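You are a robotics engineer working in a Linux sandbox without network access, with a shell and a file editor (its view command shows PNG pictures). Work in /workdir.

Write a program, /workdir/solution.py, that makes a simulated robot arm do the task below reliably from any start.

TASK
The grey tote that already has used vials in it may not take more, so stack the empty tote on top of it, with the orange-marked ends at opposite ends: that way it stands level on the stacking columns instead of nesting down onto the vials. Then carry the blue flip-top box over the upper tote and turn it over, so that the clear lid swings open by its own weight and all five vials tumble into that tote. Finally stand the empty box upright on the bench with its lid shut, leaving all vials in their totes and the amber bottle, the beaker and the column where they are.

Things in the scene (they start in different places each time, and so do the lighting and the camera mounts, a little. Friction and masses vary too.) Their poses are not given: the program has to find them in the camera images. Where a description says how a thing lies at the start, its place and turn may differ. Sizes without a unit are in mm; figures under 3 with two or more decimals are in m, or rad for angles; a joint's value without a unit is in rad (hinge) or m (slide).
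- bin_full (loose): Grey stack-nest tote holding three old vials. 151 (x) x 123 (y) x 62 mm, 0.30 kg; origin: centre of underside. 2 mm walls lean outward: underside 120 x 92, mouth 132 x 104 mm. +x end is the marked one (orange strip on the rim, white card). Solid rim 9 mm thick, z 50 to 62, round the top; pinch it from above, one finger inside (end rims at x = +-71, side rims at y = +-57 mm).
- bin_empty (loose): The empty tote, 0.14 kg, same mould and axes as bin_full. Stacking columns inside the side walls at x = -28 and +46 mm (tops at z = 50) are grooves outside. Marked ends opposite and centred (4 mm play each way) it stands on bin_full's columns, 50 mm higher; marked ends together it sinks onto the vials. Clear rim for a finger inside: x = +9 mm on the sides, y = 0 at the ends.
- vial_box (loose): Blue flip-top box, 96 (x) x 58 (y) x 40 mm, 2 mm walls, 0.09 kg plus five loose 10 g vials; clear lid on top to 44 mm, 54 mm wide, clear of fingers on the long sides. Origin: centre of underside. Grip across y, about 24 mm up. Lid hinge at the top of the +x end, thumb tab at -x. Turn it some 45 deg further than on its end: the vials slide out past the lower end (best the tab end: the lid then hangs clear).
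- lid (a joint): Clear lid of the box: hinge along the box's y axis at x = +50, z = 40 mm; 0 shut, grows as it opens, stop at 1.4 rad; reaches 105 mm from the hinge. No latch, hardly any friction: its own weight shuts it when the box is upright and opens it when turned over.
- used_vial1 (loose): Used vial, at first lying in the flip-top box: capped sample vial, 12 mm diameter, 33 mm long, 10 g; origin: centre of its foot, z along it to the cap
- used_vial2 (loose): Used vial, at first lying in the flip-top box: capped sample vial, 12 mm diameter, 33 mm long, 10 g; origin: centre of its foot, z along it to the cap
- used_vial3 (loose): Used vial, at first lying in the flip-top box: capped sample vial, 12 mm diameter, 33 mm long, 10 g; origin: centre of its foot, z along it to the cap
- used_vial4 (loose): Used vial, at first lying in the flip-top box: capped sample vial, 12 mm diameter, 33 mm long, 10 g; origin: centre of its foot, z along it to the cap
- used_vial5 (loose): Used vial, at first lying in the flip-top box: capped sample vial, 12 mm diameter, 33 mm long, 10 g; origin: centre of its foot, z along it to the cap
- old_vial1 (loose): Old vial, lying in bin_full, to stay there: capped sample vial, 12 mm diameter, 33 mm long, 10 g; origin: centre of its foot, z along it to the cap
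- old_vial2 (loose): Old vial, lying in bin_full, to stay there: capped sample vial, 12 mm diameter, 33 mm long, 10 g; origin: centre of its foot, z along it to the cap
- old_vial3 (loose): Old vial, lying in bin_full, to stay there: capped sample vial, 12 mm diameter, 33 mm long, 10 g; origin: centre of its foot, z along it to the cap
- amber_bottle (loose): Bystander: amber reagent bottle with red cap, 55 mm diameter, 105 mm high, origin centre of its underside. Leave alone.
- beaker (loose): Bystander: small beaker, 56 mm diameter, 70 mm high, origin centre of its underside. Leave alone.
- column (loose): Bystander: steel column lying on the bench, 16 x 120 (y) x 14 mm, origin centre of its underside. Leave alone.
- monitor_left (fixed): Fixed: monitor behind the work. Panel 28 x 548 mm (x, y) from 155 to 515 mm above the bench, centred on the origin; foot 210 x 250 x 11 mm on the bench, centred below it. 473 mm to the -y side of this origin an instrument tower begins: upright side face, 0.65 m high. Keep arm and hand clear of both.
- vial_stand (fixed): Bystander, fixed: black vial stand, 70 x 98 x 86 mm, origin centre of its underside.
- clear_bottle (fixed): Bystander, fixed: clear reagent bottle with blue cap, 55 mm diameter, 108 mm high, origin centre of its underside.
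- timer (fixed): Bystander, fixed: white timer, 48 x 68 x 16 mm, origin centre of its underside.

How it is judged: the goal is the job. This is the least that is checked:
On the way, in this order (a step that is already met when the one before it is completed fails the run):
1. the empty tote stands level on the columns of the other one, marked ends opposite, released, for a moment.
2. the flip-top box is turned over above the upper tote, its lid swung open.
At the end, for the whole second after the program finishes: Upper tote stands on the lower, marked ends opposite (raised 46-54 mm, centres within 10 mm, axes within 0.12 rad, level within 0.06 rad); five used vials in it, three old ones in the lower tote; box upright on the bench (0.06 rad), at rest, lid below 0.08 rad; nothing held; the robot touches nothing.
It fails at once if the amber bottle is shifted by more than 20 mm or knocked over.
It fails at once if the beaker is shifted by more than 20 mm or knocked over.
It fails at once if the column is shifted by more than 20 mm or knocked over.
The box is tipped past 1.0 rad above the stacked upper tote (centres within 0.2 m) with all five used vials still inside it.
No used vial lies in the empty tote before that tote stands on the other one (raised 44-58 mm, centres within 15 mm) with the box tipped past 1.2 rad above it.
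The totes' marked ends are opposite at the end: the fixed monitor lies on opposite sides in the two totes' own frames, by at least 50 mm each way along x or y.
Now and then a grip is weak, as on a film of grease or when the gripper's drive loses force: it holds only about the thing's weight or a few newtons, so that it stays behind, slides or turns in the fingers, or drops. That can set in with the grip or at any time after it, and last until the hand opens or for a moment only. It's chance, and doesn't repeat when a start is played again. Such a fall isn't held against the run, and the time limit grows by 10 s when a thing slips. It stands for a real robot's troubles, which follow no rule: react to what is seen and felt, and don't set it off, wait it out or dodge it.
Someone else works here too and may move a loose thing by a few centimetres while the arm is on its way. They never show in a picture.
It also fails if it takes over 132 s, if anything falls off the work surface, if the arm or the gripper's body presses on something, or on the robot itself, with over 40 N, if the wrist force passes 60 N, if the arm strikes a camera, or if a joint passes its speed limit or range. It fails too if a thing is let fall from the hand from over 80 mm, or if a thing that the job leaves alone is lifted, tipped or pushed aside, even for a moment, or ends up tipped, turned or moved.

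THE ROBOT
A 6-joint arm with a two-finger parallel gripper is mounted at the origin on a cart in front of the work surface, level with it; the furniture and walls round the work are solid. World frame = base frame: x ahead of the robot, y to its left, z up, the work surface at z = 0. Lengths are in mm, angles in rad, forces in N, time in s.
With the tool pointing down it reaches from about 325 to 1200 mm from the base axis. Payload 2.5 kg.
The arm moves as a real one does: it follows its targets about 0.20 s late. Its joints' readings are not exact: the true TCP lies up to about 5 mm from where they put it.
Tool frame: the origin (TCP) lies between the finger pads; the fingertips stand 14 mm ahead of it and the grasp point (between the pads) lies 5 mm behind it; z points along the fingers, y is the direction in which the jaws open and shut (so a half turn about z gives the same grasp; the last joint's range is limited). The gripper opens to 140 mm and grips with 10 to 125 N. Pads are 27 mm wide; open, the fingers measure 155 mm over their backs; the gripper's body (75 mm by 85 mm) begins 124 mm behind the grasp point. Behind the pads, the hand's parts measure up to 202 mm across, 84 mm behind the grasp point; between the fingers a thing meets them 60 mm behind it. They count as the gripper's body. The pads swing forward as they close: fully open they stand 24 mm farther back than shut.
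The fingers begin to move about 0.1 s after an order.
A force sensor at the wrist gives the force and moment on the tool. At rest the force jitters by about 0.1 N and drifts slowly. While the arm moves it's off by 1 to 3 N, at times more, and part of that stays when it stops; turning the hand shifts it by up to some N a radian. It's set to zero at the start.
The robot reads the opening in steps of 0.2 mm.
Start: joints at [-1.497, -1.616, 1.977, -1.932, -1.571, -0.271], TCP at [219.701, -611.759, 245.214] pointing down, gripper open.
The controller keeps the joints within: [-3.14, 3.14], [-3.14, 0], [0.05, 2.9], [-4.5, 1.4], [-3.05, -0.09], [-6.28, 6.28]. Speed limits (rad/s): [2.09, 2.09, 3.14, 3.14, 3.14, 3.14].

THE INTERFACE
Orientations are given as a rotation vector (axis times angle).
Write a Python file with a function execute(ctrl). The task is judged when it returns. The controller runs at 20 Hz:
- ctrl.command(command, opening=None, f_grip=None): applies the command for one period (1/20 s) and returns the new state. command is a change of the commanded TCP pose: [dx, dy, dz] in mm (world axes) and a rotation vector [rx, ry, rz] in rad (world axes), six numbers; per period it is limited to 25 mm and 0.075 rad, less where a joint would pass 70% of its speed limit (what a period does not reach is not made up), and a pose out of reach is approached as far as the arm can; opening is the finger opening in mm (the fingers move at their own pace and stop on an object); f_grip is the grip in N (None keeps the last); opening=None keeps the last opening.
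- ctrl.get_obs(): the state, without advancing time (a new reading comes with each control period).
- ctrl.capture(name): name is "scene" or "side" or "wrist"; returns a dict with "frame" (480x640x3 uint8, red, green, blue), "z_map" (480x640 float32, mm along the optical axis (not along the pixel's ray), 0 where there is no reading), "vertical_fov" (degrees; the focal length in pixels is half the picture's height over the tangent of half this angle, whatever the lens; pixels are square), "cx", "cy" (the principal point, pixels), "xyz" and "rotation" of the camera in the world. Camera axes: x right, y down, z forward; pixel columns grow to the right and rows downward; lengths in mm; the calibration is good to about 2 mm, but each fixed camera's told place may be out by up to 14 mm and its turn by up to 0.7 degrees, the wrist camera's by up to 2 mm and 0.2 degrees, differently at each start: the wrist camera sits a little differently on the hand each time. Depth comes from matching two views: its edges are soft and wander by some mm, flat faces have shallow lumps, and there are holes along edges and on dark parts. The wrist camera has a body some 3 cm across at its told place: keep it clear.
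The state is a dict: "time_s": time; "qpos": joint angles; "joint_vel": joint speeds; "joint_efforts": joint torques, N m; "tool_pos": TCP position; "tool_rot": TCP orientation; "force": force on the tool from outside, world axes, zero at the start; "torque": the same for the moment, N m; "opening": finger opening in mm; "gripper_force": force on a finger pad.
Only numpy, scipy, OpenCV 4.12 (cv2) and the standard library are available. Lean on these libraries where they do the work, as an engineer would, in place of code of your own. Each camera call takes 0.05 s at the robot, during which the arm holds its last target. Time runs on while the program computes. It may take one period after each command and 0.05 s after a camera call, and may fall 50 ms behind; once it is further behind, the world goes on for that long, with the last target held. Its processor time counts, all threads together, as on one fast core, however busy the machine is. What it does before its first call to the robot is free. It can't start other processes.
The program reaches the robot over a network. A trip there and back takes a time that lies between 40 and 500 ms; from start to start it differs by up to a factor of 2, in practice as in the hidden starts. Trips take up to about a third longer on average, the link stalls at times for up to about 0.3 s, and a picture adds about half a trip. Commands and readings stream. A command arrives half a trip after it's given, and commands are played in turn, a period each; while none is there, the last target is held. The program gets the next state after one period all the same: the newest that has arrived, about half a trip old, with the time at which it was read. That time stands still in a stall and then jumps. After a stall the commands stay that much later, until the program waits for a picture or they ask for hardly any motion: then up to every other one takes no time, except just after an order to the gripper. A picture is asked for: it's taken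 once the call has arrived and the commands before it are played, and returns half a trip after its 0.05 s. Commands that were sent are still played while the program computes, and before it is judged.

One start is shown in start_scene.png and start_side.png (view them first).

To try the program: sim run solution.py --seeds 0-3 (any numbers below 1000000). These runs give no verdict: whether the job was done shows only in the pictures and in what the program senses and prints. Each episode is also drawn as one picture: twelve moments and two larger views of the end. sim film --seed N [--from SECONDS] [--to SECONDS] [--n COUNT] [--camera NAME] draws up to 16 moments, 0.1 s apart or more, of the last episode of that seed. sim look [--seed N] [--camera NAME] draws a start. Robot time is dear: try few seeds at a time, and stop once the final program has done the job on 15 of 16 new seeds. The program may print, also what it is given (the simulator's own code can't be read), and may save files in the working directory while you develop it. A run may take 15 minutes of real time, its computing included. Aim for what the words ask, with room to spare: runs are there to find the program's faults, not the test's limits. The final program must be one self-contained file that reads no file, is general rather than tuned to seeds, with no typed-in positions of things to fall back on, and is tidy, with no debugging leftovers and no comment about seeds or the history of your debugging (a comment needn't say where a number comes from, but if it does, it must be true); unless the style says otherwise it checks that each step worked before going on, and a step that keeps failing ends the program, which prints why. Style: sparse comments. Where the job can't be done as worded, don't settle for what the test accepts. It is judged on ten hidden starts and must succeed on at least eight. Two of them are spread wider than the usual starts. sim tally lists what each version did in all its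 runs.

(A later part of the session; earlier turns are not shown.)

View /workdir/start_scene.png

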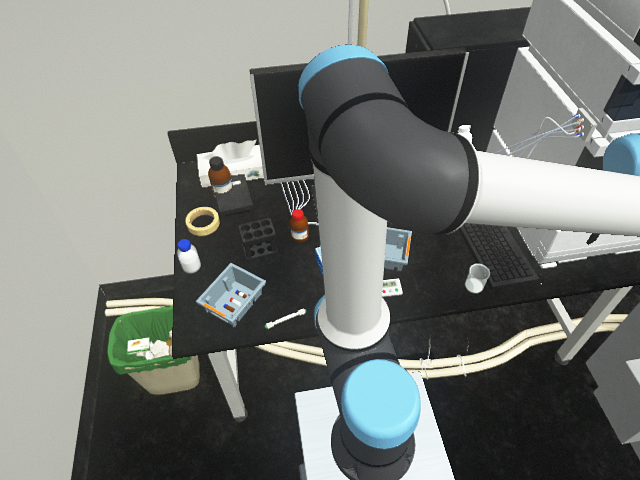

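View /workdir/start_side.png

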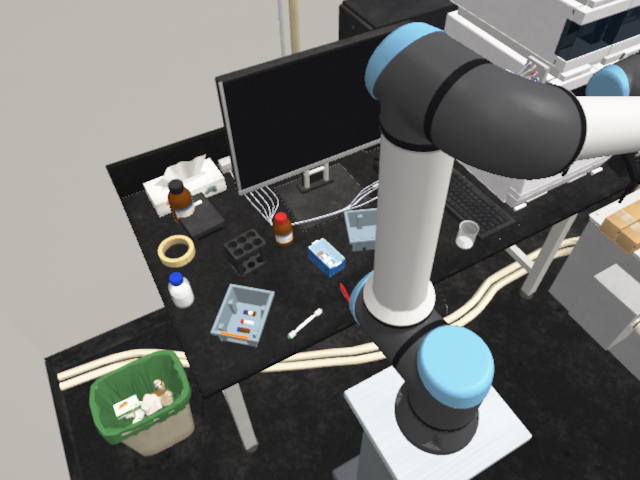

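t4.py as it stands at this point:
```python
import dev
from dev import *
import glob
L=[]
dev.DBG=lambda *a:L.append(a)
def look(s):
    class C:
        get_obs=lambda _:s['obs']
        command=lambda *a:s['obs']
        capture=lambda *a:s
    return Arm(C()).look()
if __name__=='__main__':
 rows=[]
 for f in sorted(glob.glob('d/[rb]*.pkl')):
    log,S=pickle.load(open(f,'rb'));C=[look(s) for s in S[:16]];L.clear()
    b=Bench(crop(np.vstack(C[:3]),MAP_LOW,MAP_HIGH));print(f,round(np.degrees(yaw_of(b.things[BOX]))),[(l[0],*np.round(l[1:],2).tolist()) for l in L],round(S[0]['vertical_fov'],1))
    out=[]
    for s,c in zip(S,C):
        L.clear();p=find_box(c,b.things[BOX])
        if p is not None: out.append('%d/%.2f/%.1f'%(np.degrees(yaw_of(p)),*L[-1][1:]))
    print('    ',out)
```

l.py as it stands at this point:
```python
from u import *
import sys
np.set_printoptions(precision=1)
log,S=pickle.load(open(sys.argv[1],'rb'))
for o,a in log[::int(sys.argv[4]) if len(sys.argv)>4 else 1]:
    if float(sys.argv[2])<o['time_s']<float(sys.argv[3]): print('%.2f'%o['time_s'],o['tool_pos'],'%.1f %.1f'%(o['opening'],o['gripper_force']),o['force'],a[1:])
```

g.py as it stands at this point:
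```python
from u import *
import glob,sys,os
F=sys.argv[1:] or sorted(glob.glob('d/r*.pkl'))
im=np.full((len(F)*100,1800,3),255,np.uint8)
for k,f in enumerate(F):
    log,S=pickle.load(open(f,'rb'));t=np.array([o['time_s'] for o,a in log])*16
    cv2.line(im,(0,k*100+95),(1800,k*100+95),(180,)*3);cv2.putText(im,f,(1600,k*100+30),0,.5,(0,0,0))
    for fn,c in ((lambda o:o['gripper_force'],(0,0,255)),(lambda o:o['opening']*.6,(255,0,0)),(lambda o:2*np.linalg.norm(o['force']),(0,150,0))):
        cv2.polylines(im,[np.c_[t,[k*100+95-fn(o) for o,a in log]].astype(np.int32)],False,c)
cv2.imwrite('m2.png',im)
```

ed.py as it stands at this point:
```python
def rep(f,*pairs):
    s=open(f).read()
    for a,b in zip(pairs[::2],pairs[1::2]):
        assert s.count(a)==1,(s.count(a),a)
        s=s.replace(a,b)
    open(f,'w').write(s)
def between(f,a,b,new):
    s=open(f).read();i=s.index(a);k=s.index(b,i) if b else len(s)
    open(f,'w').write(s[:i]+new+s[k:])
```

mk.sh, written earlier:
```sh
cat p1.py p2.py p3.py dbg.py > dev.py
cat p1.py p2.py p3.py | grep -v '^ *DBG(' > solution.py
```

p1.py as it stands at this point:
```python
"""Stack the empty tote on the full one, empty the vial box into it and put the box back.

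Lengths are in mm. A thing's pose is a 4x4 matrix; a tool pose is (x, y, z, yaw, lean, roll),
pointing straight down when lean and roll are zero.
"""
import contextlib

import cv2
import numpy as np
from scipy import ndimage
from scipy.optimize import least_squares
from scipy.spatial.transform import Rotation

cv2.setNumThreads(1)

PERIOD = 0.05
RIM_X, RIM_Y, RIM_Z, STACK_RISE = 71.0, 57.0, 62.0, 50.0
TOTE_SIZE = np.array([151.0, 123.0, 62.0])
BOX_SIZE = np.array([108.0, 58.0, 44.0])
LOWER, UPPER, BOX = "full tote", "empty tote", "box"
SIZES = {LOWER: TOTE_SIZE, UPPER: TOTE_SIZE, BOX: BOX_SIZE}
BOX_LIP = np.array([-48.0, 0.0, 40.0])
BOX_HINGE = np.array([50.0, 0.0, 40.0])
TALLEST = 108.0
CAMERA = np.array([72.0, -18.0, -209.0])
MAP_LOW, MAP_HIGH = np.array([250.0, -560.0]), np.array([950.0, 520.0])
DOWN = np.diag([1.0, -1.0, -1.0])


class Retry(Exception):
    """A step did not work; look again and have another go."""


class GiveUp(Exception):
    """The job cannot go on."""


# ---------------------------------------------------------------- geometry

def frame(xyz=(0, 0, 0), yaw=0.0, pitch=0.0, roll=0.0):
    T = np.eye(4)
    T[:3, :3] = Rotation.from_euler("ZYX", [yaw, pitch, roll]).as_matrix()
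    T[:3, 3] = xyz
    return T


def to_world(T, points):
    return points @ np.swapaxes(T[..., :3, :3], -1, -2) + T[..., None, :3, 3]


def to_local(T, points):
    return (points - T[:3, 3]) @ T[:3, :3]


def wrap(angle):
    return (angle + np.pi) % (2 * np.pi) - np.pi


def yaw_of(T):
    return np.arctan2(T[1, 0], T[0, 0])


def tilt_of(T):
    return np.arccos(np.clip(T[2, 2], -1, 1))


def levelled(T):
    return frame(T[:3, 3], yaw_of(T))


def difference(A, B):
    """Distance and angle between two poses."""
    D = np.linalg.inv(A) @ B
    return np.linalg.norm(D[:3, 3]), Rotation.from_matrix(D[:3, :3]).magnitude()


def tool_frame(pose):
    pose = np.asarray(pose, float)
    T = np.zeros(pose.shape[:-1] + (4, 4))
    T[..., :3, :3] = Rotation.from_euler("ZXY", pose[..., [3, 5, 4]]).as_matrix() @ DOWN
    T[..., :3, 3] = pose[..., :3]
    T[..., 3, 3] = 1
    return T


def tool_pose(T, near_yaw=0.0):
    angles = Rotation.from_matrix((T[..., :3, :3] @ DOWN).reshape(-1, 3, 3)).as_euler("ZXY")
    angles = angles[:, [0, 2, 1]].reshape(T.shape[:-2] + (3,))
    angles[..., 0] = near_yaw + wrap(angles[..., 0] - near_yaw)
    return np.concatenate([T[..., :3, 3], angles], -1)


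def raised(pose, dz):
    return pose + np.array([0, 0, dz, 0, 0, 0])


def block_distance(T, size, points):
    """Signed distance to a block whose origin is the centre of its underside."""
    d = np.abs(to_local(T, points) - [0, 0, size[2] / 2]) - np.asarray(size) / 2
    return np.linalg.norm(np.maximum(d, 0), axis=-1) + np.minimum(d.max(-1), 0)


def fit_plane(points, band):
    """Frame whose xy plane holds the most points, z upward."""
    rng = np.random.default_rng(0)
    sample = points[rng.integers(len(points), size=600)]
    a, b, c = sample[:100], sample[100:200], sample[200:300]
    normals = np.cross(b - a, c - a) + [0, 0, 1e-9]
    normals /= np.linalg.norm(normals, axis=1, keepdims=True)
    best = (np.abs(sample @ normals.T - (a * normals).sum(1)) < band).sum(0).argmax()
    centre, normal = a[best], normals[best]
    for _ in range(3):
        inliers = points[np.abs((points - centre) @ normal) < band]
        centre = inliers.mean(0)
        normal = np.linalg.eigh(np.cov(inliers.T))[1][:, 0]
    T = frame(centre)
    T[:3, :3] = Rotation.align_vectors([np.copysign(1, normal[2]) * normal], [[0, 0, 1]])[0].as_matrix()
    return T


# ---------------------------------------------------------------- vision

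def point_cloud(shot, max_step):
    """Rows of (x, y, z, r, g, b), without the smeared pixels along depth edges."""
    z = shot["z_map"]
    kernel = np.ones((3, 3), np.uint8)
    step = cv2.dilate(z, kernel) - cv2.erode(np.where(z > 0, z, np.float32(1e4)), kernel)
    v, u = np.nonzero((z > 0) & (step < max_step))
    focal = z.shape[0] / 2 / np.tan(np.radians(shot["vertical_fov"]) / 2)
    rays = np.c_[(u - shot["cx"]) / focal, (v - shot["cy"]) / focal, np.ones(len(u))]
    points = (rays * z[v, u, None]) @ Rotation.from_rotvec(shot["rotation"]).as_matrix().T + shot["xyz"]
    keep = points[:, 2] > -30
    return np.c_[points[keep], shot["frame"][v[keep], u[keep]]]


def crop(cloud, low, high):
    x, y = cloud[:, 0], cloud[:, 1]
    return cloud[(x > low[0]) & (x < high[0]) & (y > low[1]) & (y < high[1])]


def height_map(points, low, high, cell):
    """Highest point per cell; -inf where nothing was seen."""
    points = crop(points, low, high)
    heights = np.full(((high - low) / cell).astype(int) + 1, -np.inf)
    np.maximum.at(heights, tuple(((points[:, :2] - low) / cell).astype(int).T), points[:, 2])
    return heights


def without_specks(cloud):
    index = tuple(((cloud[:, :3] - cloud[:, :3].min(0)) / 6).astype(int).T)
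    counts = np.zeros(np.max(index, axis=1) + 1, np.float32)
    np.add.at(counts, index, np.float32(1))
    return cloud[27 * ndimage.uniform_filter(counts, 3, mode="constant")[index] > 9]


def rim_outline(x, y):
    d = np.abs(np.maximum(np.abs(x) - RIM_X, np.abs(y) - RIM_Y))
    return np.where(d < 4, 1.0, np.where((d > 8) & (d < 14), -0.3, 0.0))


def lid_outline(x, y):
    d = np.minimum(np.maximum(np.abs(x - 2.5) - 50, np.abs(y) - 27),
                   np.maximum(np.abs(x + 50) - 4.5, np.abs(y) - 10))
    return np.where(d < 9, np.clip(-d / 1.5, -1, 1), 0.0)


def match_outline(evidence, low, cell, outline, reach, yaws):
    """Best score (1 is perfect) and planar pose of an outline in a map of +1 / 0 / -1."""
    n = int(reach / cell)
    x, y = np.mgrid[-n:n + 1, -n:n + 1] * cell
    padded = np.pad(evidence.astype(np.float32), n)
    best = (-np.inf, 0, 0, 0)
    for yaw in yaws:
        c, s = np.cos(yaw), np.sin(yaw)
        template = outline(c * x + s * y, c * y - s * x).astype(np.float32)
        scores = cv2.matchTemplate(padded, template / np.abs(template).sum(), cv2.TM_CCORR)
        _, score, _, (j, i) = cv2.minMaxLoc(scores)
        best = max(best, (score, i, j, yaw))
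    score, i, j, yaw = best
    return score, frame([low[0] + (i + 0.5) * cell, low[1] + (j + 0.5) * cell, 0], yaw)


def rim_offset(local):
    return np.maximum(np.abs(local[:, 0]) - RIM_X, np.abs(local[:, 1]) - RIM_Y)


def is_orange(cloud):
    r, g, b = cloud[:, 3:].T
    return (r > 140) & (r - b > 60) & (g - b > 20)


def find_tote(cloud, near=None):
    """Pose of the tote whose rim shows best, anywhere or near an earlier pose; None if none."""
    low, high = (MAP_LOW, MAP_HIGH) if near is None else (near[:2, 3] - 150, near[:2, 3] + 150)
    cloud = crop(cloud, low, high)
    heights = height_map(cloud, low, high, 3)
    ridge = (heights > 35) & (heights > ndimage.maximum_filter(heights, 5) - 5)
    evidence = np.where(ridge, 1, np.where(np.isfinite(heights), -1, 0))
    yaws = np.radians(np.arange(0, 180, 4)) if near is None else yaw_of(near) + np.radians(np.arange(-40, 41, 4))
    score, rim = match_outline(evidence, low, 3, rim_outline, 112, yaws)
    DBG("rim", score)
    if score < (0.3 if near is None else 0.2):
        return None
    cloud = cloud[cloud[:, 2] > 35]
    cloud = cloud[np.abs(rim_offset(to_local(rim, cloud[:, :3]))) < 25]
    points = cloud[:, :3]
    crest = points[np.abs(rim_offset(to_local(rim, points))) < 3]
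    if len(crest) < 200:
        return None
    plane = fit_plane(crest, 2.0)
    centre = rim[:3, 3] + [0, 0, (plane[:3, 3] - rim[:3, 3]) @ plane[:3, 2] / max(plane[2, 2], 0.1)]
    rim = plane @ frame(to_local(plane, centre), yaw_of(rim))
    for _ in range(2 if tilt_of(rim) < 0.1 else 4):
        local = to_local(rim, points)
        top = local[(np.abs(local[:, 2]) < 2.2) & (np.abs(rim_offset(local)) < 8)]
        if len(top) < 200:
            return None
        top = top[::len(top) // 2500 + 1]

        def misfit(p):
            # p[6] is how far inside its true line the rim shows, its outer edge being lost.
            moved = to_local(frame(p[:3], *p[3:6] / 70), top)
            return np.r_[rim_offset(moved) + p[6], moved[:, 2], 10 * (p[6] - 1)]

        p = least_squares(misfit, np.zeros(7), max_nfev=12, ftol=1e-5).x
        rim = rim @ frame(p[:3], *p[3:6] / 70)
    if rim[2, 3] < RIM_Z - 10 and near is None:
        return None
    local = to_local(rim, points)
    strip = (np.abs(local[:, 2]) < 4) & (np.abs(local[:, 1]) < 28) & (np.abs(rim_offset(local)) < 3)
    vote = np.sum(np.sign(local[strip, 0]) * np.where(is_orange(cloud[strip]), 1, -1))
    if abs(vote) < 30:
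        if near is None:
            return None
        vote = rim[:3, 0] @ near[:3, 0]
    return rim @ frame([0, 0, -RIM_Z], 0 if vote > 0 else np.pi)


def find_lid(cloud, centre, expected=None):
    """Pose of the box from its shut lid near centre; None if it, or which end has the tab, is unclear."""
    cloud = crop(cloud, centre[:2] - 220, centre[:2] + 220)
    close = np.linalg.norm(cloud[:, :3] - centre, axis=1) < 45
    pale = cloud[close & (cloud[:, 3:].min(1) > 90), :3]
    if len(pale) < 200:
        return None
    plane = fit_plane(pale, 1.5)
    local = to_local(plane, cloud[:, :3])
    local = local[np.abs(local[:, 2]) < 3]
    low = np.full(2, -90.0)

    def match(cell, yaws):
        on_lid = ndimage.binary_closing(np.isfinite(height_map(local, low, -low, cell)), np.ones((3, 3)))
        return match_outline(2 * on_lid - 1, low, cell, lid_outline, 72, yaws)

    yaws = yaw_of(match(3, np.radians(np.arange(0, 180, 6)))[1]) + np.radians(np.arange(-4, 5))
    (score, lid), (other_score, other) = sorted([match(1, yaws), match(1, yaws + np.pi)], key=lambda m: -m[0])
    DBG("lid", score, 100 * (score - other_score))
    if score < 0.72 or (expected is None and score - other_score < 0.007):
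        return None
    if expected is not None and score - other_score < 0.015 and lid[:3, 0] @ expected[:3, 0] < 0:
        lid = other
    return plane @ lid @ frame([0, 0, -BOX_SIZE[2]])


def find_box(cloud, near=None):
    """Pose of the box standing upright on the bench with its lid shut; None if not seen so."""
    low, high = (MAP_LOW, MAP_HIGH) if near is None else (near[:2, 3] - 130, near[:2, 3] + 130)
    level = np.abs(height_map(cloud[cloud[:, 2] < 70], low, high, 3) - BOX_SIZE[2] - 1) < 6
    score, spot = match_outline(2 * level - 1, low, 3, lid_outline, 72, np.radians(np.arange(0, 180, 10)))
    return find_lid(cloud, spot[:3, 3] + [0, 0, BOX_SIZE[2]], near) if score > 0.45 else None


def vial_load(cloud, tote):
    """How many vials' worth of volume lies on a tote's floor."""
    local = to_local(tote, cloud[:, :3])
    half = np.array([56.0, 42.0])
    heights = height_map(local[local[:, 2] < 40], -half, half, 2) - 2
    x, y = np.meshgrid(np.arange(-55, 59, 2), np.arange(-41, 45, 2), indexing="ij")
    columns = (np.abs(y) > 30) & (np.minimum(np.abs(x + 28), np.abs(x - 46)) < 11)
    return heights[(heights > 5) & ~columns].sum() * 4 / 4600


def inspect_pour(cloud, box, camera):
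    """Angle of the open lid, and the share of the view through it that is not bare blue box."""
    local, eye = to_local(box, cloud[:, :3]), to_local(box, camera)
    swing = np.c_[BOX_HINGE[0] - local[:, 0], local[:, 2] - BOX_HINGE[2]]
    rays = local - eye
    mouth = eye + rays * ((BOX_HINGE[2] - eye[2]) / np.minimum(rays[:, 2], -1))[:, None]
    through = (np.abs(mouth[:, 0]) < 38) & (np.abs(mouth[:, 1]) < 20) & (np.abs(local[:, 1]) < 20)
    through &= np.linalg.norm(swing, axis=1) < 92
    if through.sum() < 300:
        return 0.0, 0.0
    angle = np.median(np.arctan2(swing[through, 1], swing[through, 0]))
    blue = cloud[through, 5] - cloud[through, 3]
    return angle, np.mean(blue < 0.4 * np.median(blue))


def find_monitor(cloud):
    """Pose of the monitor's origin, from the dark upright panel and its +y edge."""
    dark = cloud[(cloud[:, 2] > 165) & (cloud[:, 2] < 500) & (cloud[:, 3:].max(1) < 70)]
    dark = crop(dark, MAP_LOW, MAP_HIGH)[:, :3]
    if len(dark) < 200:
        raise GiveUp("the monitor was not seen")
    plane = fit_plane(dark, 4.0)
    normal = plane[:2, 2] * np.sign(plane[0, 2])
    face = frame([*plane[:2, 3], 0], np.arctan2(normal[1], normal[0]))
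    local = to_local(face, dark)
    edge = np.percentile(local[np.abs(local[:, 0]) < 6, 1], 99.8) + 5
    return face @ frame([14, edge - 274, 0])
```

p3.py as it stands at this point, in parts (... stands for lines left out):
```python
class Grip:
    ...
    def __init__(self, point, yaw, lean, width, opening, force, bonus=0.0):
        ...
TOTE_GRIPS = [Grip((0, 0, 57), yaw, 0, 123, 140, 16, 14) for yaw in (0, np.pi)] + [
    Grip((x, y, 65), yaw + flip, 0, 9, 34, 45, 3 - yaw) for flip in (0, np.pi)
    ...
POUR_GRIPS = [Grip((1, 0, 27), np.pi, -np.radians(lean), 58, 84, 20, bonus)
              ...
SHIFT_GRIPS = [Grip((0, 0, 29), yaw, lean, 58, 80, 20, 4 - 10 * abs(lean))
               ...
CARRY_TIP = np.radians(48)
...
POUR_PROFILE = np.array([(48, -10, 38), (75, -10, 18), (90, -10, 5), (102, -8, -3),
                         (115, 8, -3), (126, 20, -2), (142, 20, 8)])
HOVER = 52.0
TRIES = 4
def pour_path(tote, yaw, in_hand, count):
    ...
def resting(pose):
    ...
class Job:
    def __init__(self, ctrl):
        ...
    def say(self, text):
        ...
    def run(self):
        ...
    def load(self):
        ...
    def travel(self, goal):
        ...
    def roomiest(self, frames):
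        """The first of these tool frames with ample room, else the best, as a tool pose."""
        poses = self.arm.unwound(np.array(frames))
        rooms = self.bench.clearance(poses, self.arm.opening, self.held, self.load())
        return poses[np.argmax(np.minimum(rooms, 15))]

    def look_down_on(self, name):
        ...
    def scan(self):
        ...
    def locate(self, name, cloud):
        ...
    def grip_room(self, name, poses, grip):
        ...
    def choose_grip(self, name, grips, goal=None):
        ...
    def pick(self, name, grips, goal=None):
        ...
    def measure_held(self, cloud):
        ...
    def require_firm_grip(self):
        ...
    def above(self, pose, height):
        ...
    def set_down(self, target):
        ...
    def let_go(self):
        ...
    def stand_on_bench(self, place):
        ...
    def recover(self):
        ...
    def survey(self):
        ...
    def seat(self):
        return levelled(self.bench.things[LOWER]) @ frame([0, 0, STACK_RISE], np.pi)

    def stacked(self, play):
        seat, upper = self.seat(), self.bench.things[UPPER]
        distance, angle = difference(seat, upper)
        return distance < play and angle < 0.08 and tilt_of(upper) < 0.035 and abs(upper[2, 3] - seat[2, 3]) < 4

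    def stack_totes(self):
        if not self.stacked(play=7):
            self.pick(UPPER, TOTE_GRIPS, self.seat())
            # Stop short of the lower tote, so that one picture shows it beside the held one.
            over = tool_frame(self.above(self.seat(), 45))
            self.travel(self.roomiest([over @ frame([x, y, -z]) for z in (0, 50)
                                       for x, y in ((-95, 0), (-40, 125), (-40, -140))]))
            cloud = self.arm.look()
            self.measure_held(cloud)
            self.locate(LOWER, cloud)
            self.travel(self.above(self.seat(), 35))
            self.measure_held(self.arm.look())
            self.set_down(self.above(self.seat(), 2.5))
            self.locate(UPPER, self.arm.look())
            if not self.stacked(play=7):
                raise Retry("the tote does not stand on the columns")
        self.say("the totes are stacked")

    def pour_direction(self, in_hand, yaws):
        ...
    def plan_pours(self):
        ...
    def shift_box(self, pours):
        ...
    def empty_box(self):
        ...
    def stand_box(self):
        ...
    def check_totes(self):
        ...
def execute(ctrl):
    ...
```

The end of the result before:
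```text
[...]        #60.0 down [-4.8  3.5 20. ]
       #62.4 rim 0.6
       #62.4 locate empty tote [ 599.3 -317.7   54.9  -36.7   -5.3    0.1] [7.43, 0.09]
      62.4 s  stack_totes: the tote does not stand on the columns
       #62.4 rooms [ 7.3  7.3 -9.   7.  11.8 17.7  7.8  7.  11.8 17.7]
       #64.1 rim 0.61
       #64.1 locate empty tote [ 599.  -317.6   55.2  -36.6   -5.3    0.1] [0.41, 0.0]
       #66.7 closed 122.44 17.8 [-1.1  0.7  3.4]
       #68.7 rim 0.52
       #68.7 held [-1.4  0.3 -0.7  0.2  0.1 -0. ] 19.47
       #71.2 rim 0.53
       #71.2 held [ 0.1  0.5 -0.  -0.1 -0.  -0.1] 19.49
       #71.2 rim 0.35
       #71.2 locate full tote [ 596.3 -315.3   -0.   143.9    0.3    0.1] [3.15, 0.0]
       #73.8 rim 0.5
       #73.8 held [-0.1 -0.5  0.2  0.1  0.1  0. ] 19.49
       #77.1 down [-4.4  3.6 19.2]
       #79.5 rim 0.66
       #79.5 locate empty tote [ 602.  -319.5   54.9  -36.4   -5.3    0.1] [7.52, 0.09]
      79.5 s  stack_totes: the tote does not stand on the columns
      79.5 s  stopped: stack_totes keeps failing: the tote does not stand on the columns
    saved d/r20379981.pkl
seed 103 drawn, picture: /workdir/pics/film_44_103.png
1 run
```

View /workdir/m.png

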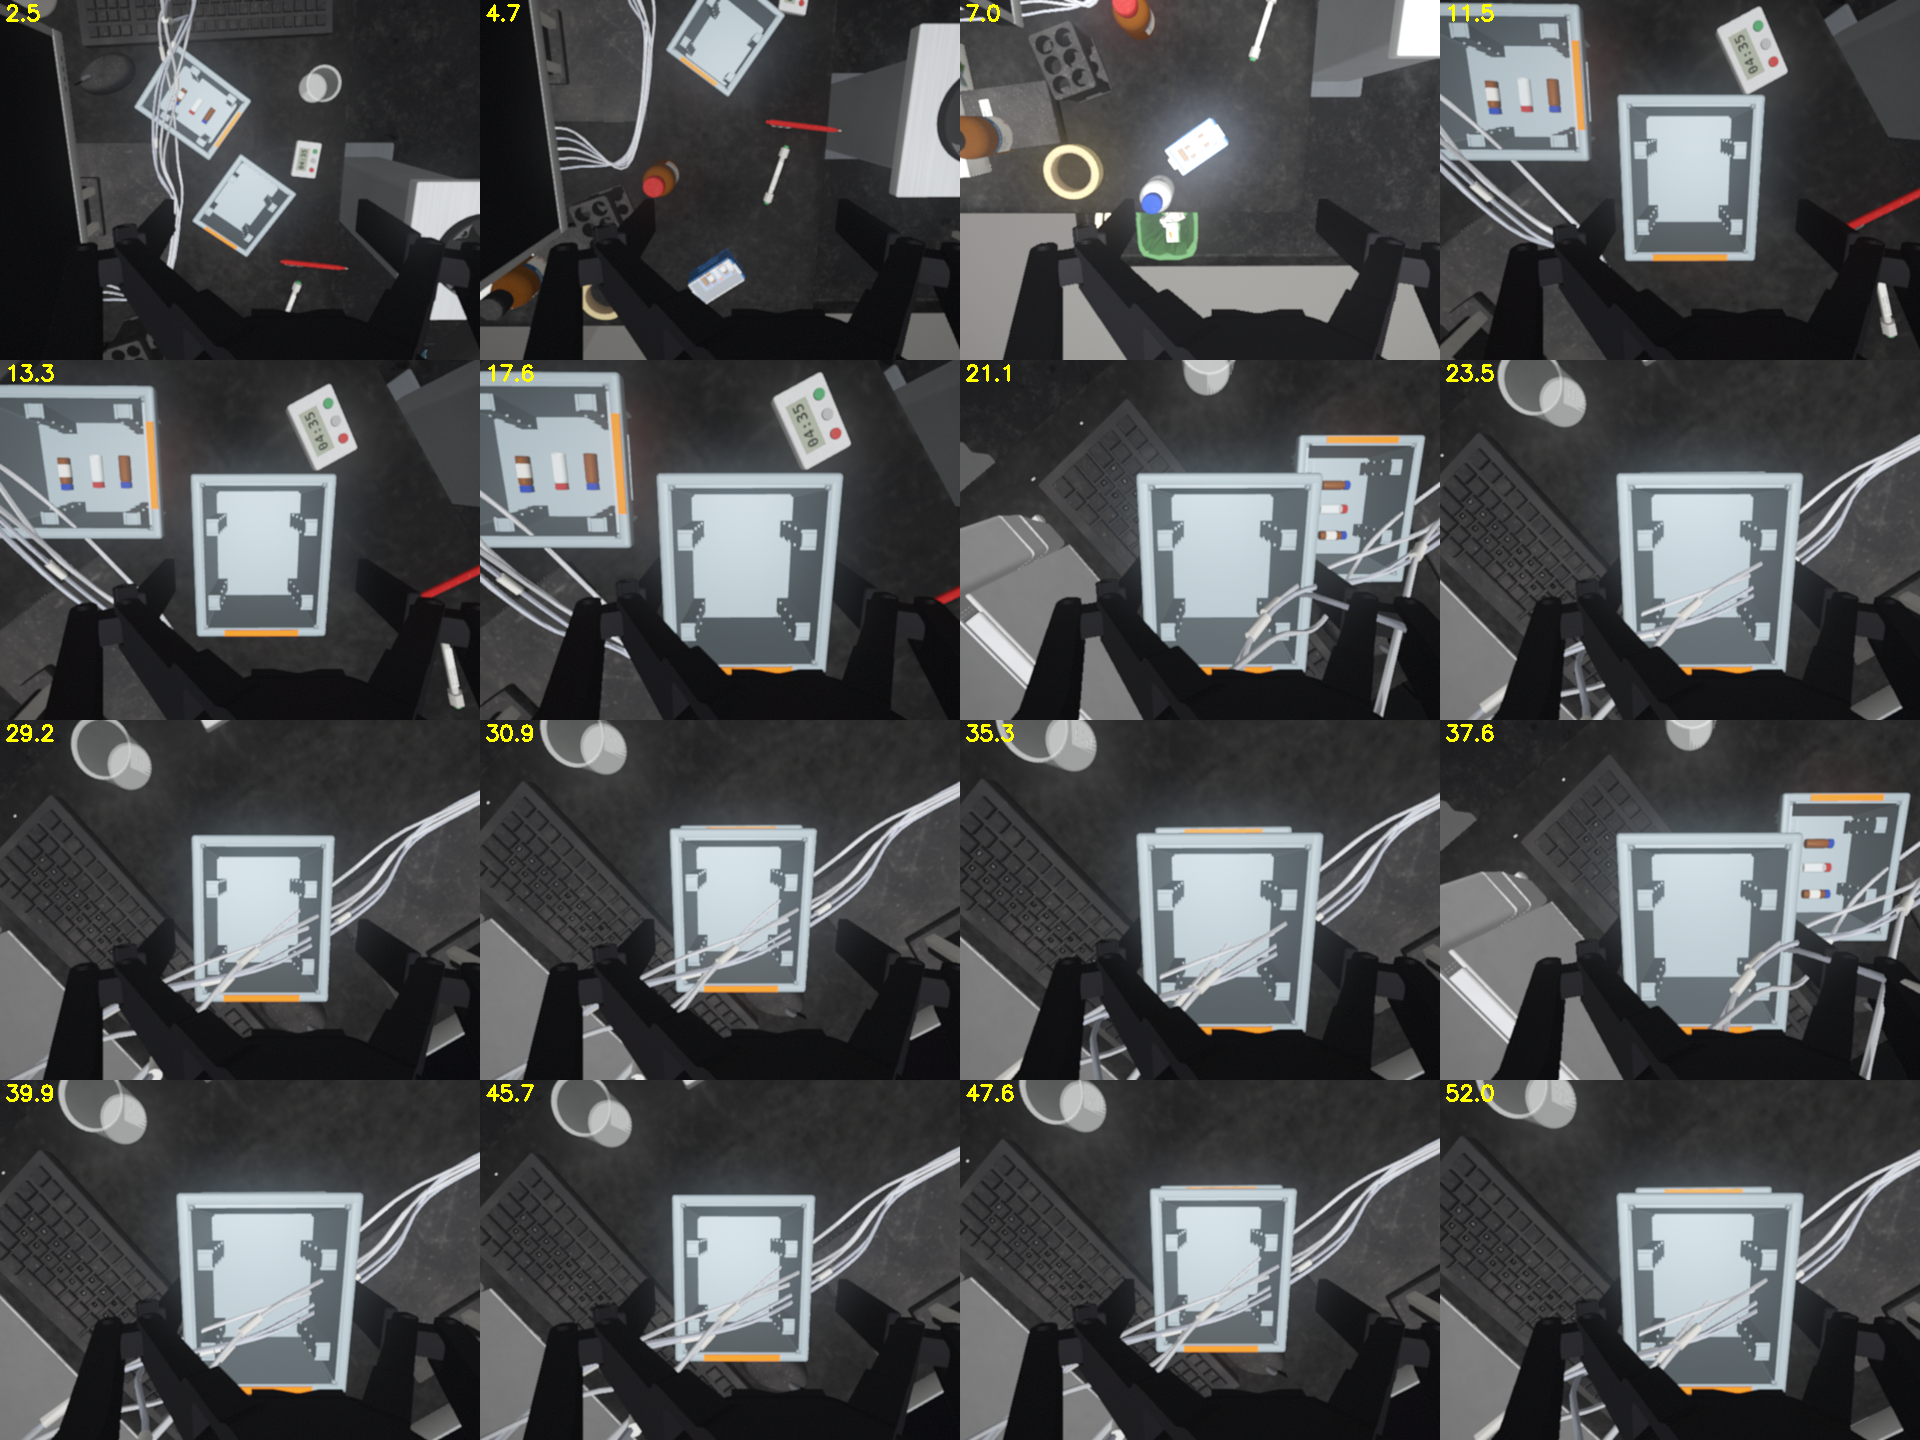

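```bash
cd /workdir; cat > t9.py <<'E'
from t4 import *
log,S=pickle.load(open('d/r20379981.pkl','rb'));T=frame([588.8,-310,-.2],np.radians(144));I=[]
for k in (0,3,4,5,6,7,9,10,11,12):
    c=look(S[k]);l=to_local(T,c[:,:3]);m=(abs(l[:,2]-62)<3)&(abs(l[:,1])<40)&(abs(l[:,0]-71)<12)
    bk=c[(abs(c[:,2]-68)<5)&(c[:,0]<420)&(c[:,1]<-290)]
    P=find_tote(c[c[:,2]<70],T)
    print(k,S[k]['obs']['tool_pos'],m.sum(),np.percentile(l[m,0],[2,50,98]) if m.any() else '',None if P is None else to_local(T,P[:3,3]))
    if k in(5,6,7):
        im=np.zeros((900,760,3),np.uint8);m=(abs(l[:,0])<88)&(abs(l[:,1])<74)&(l[:,2]>40)&((l[:,2]<70)|(k==7)&(l[:,2]>143))
        col=cv2.applyColorMap(np.clip((l[m,2]-48)*15,0,255).astype('u1')[:,None],cv2.COLORMAP_TURBO)[:,0]
        for p,cc in zip(l[m],col): cv2.circle(im,(int(p[1]*5+380),int(p[0]*5+450)),2,cc.tolist(),-1)
        for a,bb in ((75.5,61.5),(66,52)): cv2.rectangle(im,(int(380-bb*5),int(450-a*5)),(int(380+bb*5),int(450+a*5)),(255,255,255))
        I.append(cv2.resize(im,None,fx=.8,fy=.8,interpolation=cv2.INTER_AREA))
cv2.imwrite('m.png',np.hstack(I))
E
python3 t9.py; python3 l.py d/r20379981.pkl 24.3 26.2 2; python3 g.py d/r19[4-9]*.pkl
```

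View /workdir/m.png

View /workdir/m2.png

```text
0 [ 489.9 -210.1  320. ] 313 [69.4 72.7 76.6] [ 3.2 -2.8  1.8]
3 [ 503.5 -125.    87.2] 2169 [70.8 75.8 79.4] [ 5.5 -3.6  1. ]
4 [ 503.  -144.    86.7] 2076 [70.5 75.5 79.3] [ 5.2 -3.3  1.1]
5 [ 502.8 -144.3   56.6] 2803 [70.7 75.8 79.5] [ 5.6 -3.1  0.9]
6 [ 537.8 -443.1  130.8] 1347 [66.1 70.1 74.3] [ 0.1 -0.   0. ]
7 [ 589.5 -311.2  120. ] 0  None
9 [ 592.1 -312.2  141.3] 141 [71.  71.9 72.8] [ -1.5 -36.4   0.1]
10 [ 591.7 -312.   111.4] 597 [69.4 71.2 72.9] None
11 [ 539.  -447.4  130. ] 1396 [63.2 67.1 71.5] [-2.9  0.1  0. ]
12 [ 591.6 -313.2  119.9] 1 [72.6 72.6 72.6] None
24.39 [ 589.6 -311.   117.8] 122.3 19.5 [-0.7  0.2 -1.2] ()
24.47 [ 589.6 -310.9  115.4] 122.3 19.5 [-1.2 -0.6 -1.2] ()
24.57 [ 589.6 -310.8  111. ] 122.3 19.5 [-0.8 -0.3 -1.8] ()
24.68 [ 589.5 -310.7  106.5] 122.3 19.5 [-0.3  0.1 -1.6] ()
24.80 [ 589.5 -310.6  103.7] 122.3 19.5 [-0.9  0.1 -1.6] ()
24.88 [ 589.5 -310.6  102.9] 122.3 19.5 [-0.7  0.2 -1.5] ()
24.99 [ 589.5 -310.7  102.3] 122.3 19.5 [-0.8  0.1 -1.1] ()
25.09 [ 589.6 -310.7  101.3] 122.3 19.5 [-0.8  0.1 -1.3] ()
25.16 [ 589.6 -310.7  100.3] 122.3 19.5 [-0.5 -0.  -1.1] ()
25.28 [ 589.6 -310.7   97.8] 122.3 19.5 [-0.8 -0.  -0.9] ()
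25.39 [ 589.6 -310.7   95.3] 122.3 19.6 [-0.9  0.1 -0.4] ()
25.48 [ 589.8 -310.9   93.4] 122.3 20.0 [-1.4  0.5  4.7] ()
25.54 [ 589.8 -310.9   92.1] 122.3 20.0 [-1.1  0.8  4.6] ()
25.68 [ 589.8 -310.9   89.6] 122.3 20.1 [-2.1  1.   4.3] ()
25.80 [ 590.2 -311.2   89. ] 122.3 21.1 [-4.   3.1 17.4] ()
25.85 [ 590.3 -311.3   89. ] 122.3 21.3 [-4.4  3.4 18.8] ()
25.99 [ 590.5 -311.4   88.9] 122.3 21.4 [-4.9  3.9 20.4] ()
26.00 [ 590.5 -311.4   88.9] 122.3 21.4 [-4.9  3.9 20.4] ()
26.10 [ 590.5 -311.5   88.9] 122.3 21.5 [-4.9  3.9 20.7] ()
```

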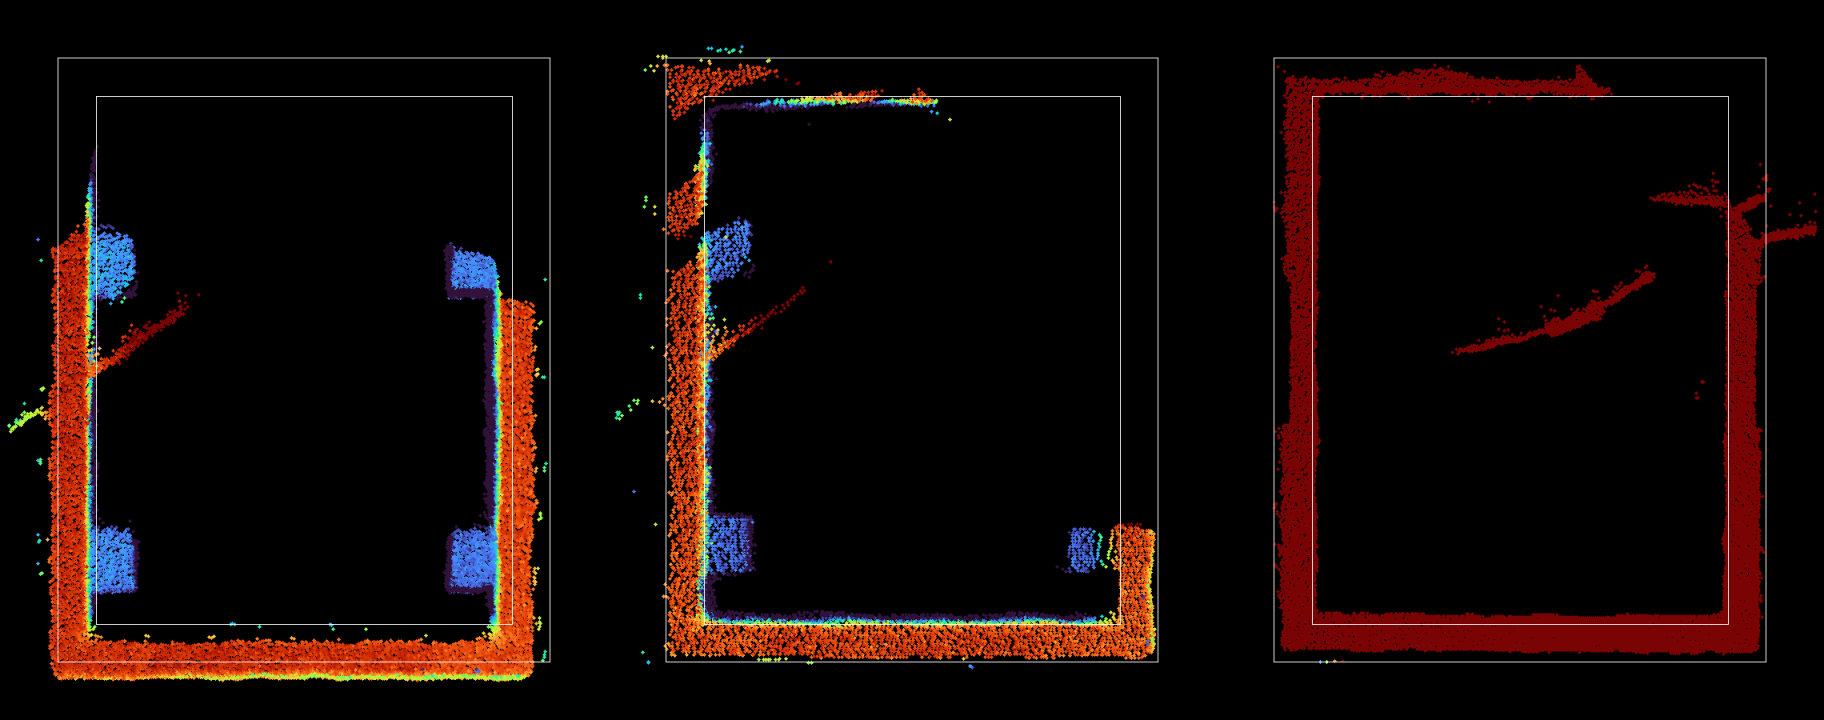

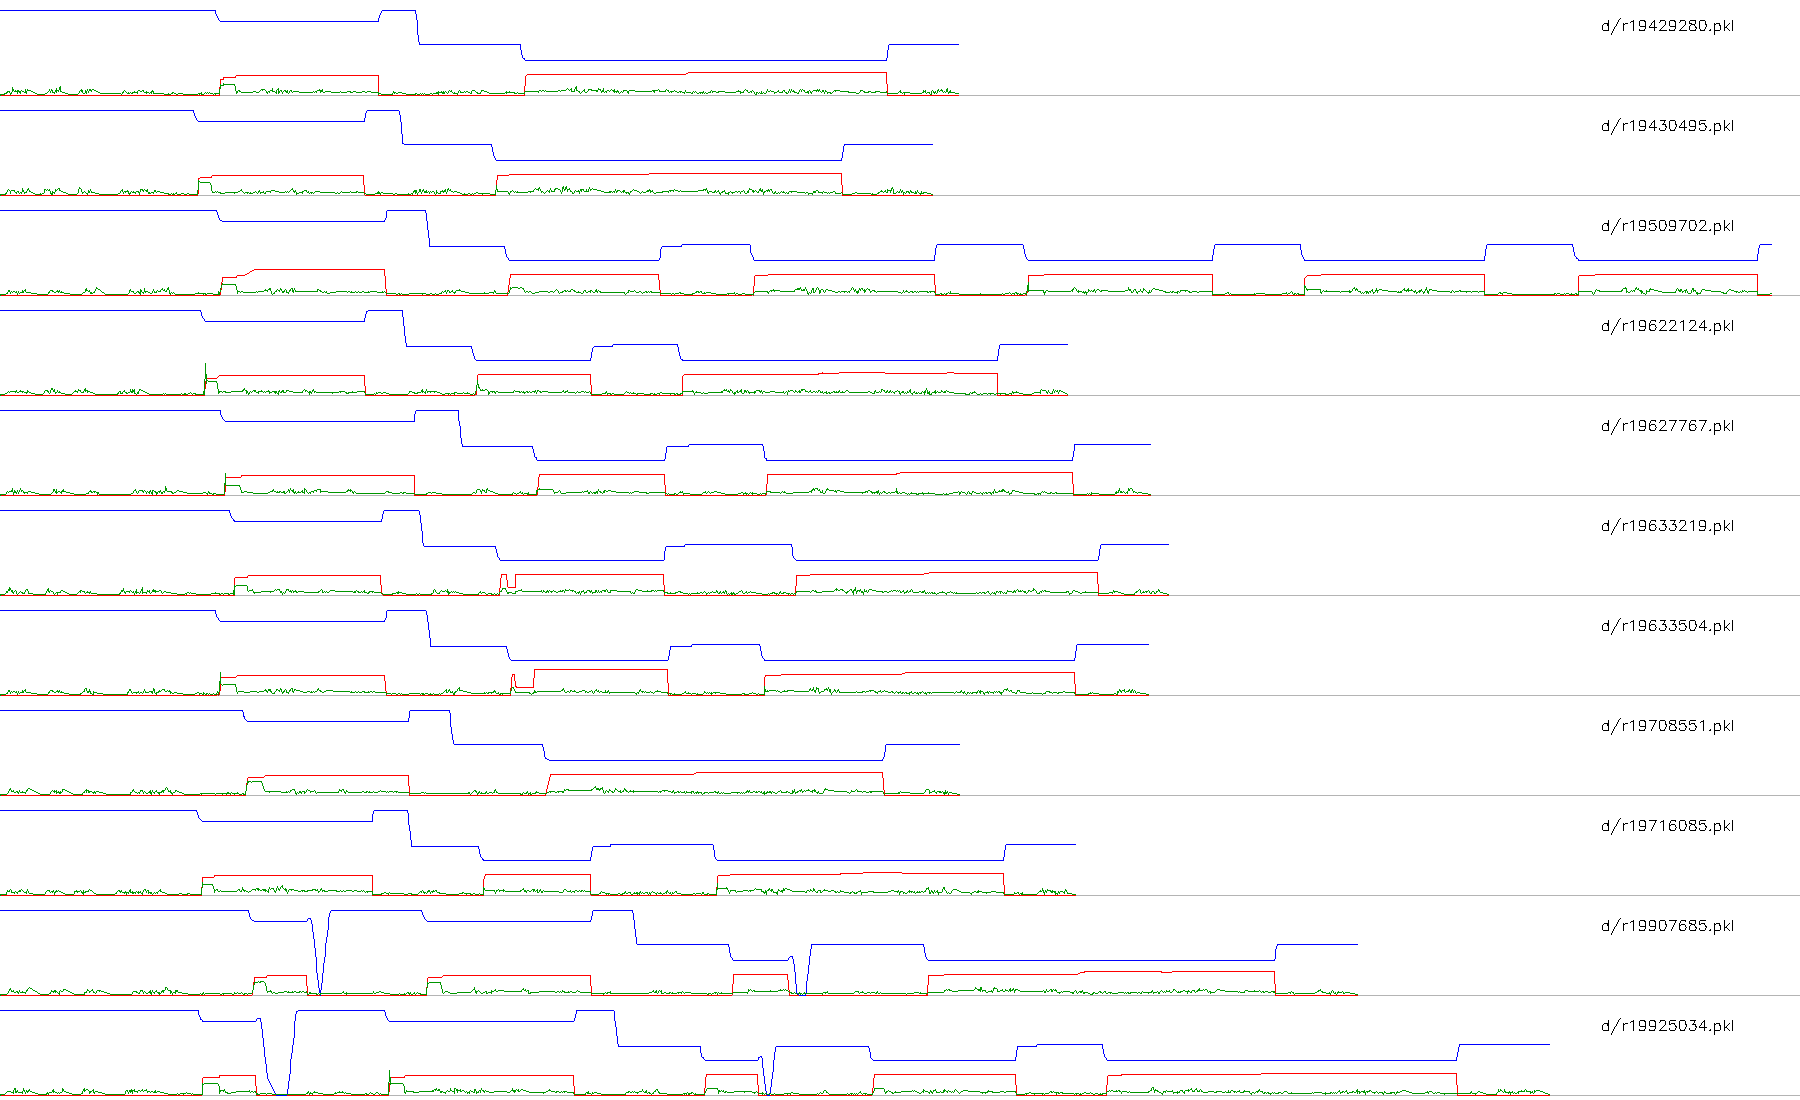

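```bash
cd /workdir; python3 - <<'E'
from ed import *
s=open('p1.py').read()
i=s.index('    for _ in range(2 if tilt_of');k=s.index('    if rim[2, 3] < RIM_Z - 10')
body=s[i:k]
rep('p1.py',body,'    rim = fit_rim(points, rim)\n','    if rim[2, 3] < RIM_Z - 10 and near is None:','    if rim is None or (near is None and rim[2, 3] < RIM_Z - 10):',
'def find_tote','def fit_rim(points, rim):\n    """Refine the frame at the centre of a rim\'s top; None if too little of it shows."""\n'+body+'    return rim\n\n\ndef find_tote')
between('p3.py','    def stack_totes','            self.set_down(self.above','''    def line_up(self):
        """Measure both totes in one picture, from beside the seat and again from just short of it."""
        over = tool_frame(self.above(self.seat(), 45))
        self.travel(self.roomiest([over @ frame([x, y, -z]) for z in (0, 50)
                                   for x, y in ((-95, 0), (-40, 125), (-40, -140))]))
        cloud = self.arm.look()
        self.measure_held(cloud)
        rough = self.locate(LOWER, cloud) @ frame([0, 0, RIM_Z])

        over = tool_frame(self.above(self.seat(), 35))
        self.travel(self.roomiest([over @ frame([x, 0, 0]) for x in (-40, -25, 0)]))
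        cloud = self.arm.look()
        self.measure_held(cloud)
        rim = fit_rim(cloud[np.abs(cloud[:, 2] - rough[2, 3]) < 8, :3], rough)
        DBG("fine", None if rim is None else np.linalg.inv(rough) @ rim)
        if rim is not None and difference(rough, rim)[0] < 7:
            self.bench.things[LOWER] = frame([*rim[:2, 3], rough[2, 3] - RIM_Z], yaw_of(rim))

    def stack_totes(self):
        if not self.stacked(play=7):
            self.pick(UPPER, TOTE_GRIPS, self.seat())
            self.line_up()
''')
rep('p3.py','self.held, self.load())\n        return poses','self.held, self.load(), tubing_room=19)\n        return poses')
E
sh mk.sh; cat dev.py - > inj.py <<'E'

def _stop(self): raise GiveUp('test ends')
Job.empty_box=_stop
E
sim run inj.py --seeds 103,106,10,3 > o.txt; grep -E "^seed.*:|peaks|fine|down|stack|locate" o.txt; python3 g.py $(grep -o 'd/r[0-9]*.pkl' o.txt)
```

View /workdir/m2.png

```text
seed 103: ran (41.67 s, 1.38 s of it while the program computed)
  peaks (forces smoothed over 0.04 s; joint_speed as a share of its limit): {'wrist_N': 6.16, 'joint_speed': 0.37}; upsets: ['bin_empty was moved 18 mm at 10.3 s']
       #11.6 locate empty tote [ 502.9 -144.     0.2   54.2   -0.2   -0.3] [18.97, 0.0]
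       #13.3 locate empty tote [ 502.9 -144.4    0.1   54.2   -0.2   -0.4] [0.44, 0.0]
      17.8 s  stack_totes: the empty tote slipped in the fingers
       #20.9 down [-0.1 -0.2 -1.6]
       #23.4 locate empty tote [ 503.2 -144.6    0.2   54.1   -0.2   -0.3] [0.57, 0.01]
       #25.1 locate empty tote [ 503.  -144.5    0.1   54.    -0.2   -0.4] [0.19, 0.0]
       #32.8 locate full tote [ 588.7 -309.9   -0.2  143.9    0.3   -0.1] [4.48, 0.0]
       #35.1 fine [ 0.4 -2.5 -0.9  0.2 -0.9 -0. ]
       #37.6 down [-1.   0.6 -1.4]
       #40.0 locate empty tote [ 589.7 -307.5   50.1  -36.2   -0.5    0. ] [2.18, 0.01]
      40.0 s  the totes are stacked
seed 106: ran (36.86 s, 1.35 s of it while the program computed)
  peaks (forces smoothed over 0.04 s; joint_speed as a share of its limit): {'wrist_N': 6.19, 'joint_speed': 0.37}
       #10.3 locate empty tote [542.4  46.8  -0.1 -87.6  -0.1   0.5] [1.84, 0.0]
      14.4 s  stack_totes: the empty tote slipped in the fingers
       #16.5 down [-0.6  0.   0.6]
       #18.6 locate empty tote [543.7  46.6  -0.  -87.8  -0.1   0.5] [0.59, 0.01]
       #20.3 locate empty tote [543.5  46.7  -0.1 -87.8  -0.1   0.5] [0.21, 0.0]
       #28.4 locate full tote [ 598.6 -329.3   -1.2   -1.1   -0.4   -0.4] [2.81, 0.01]
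       #30.6 fine [-0.1  1.   0.7 -0.2  0.2  0.1]
       #33.1 down [-0.6 -0.7 -0.8]
       #35.3 locate empty tote [ 598.6 -328.1   50.   178.6    0.2    0.3] [1.46, 0.01]
      35.3 s  the totes are stacked
seed 10: ran (29.7 s, 1.07 s of it while the program computed)
  peaks (forces smoothed over 0.04 s; joint_speed as a share of its limit): {'wrist_N': 4.89, 'joint_speed': 0.43}
       #11.6 locate empty tote [549.4 334.9  -0.3 129.8   0.1  -0.5] [2.7, 0.0]
       #20.2 locate full tote [ 561.4 -295.1    0.8 -144.5    0.1    0.3] [1.27, 0.0]
       #22.6 fine [-0.2  1.3 -1.6  0.2 -0.6  0.1]
       #25.4 down [-0.  -0.2 -1.9]
       #27.9 locate empty tote [ 561.  -295.4   49.8   35.1   -0.1   -0.4] [3.57, 0.01]
      27.9 s  the totes are stacked
seed 3: ran (29.82 s, 1.2 s of it while the program computed)
  peaks (forces smoothed over 0.04 s; joint_speed as a share of its limit): {'wrist_N': 6.45, 'joint_speed': 0.37}; upsets: ['bin_empty was moved 25 mm at 9.7 s']
       #11.1 locate empty tote [ 517.4 -171.4   -0.  -125.4    0.     0.5] [24.48, 0.01]
       #12.7 locate empty tote [ 517.3 -171.     0.2 -125.5    0.     0.5] [0.45, 0.0]
       #21.8 locate full tote [572.6 241.8  -0.8  35.8  -0.4  -0.2] [1.3, 0.01]
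       #24.1 fine None
       #26.2 down [-0.8 -0.7 -1.6]
       #28.2 locate empty tote [ 573.6  242.3   50.2 -144.4    0.3    0.2] [1.84, 0.01]
      28.2 s  the totes are stacked
seed 3 drawn, picture: /workdir/pics/film_48_3.png
seed 10 drawn, picture: /workdir/pics/film_48_10.png
seed 103 drawn, picture: /workdir/pics/film_48_103.png
seed 106 drawn, picture: /workdir/pics/film_48_106.png
```

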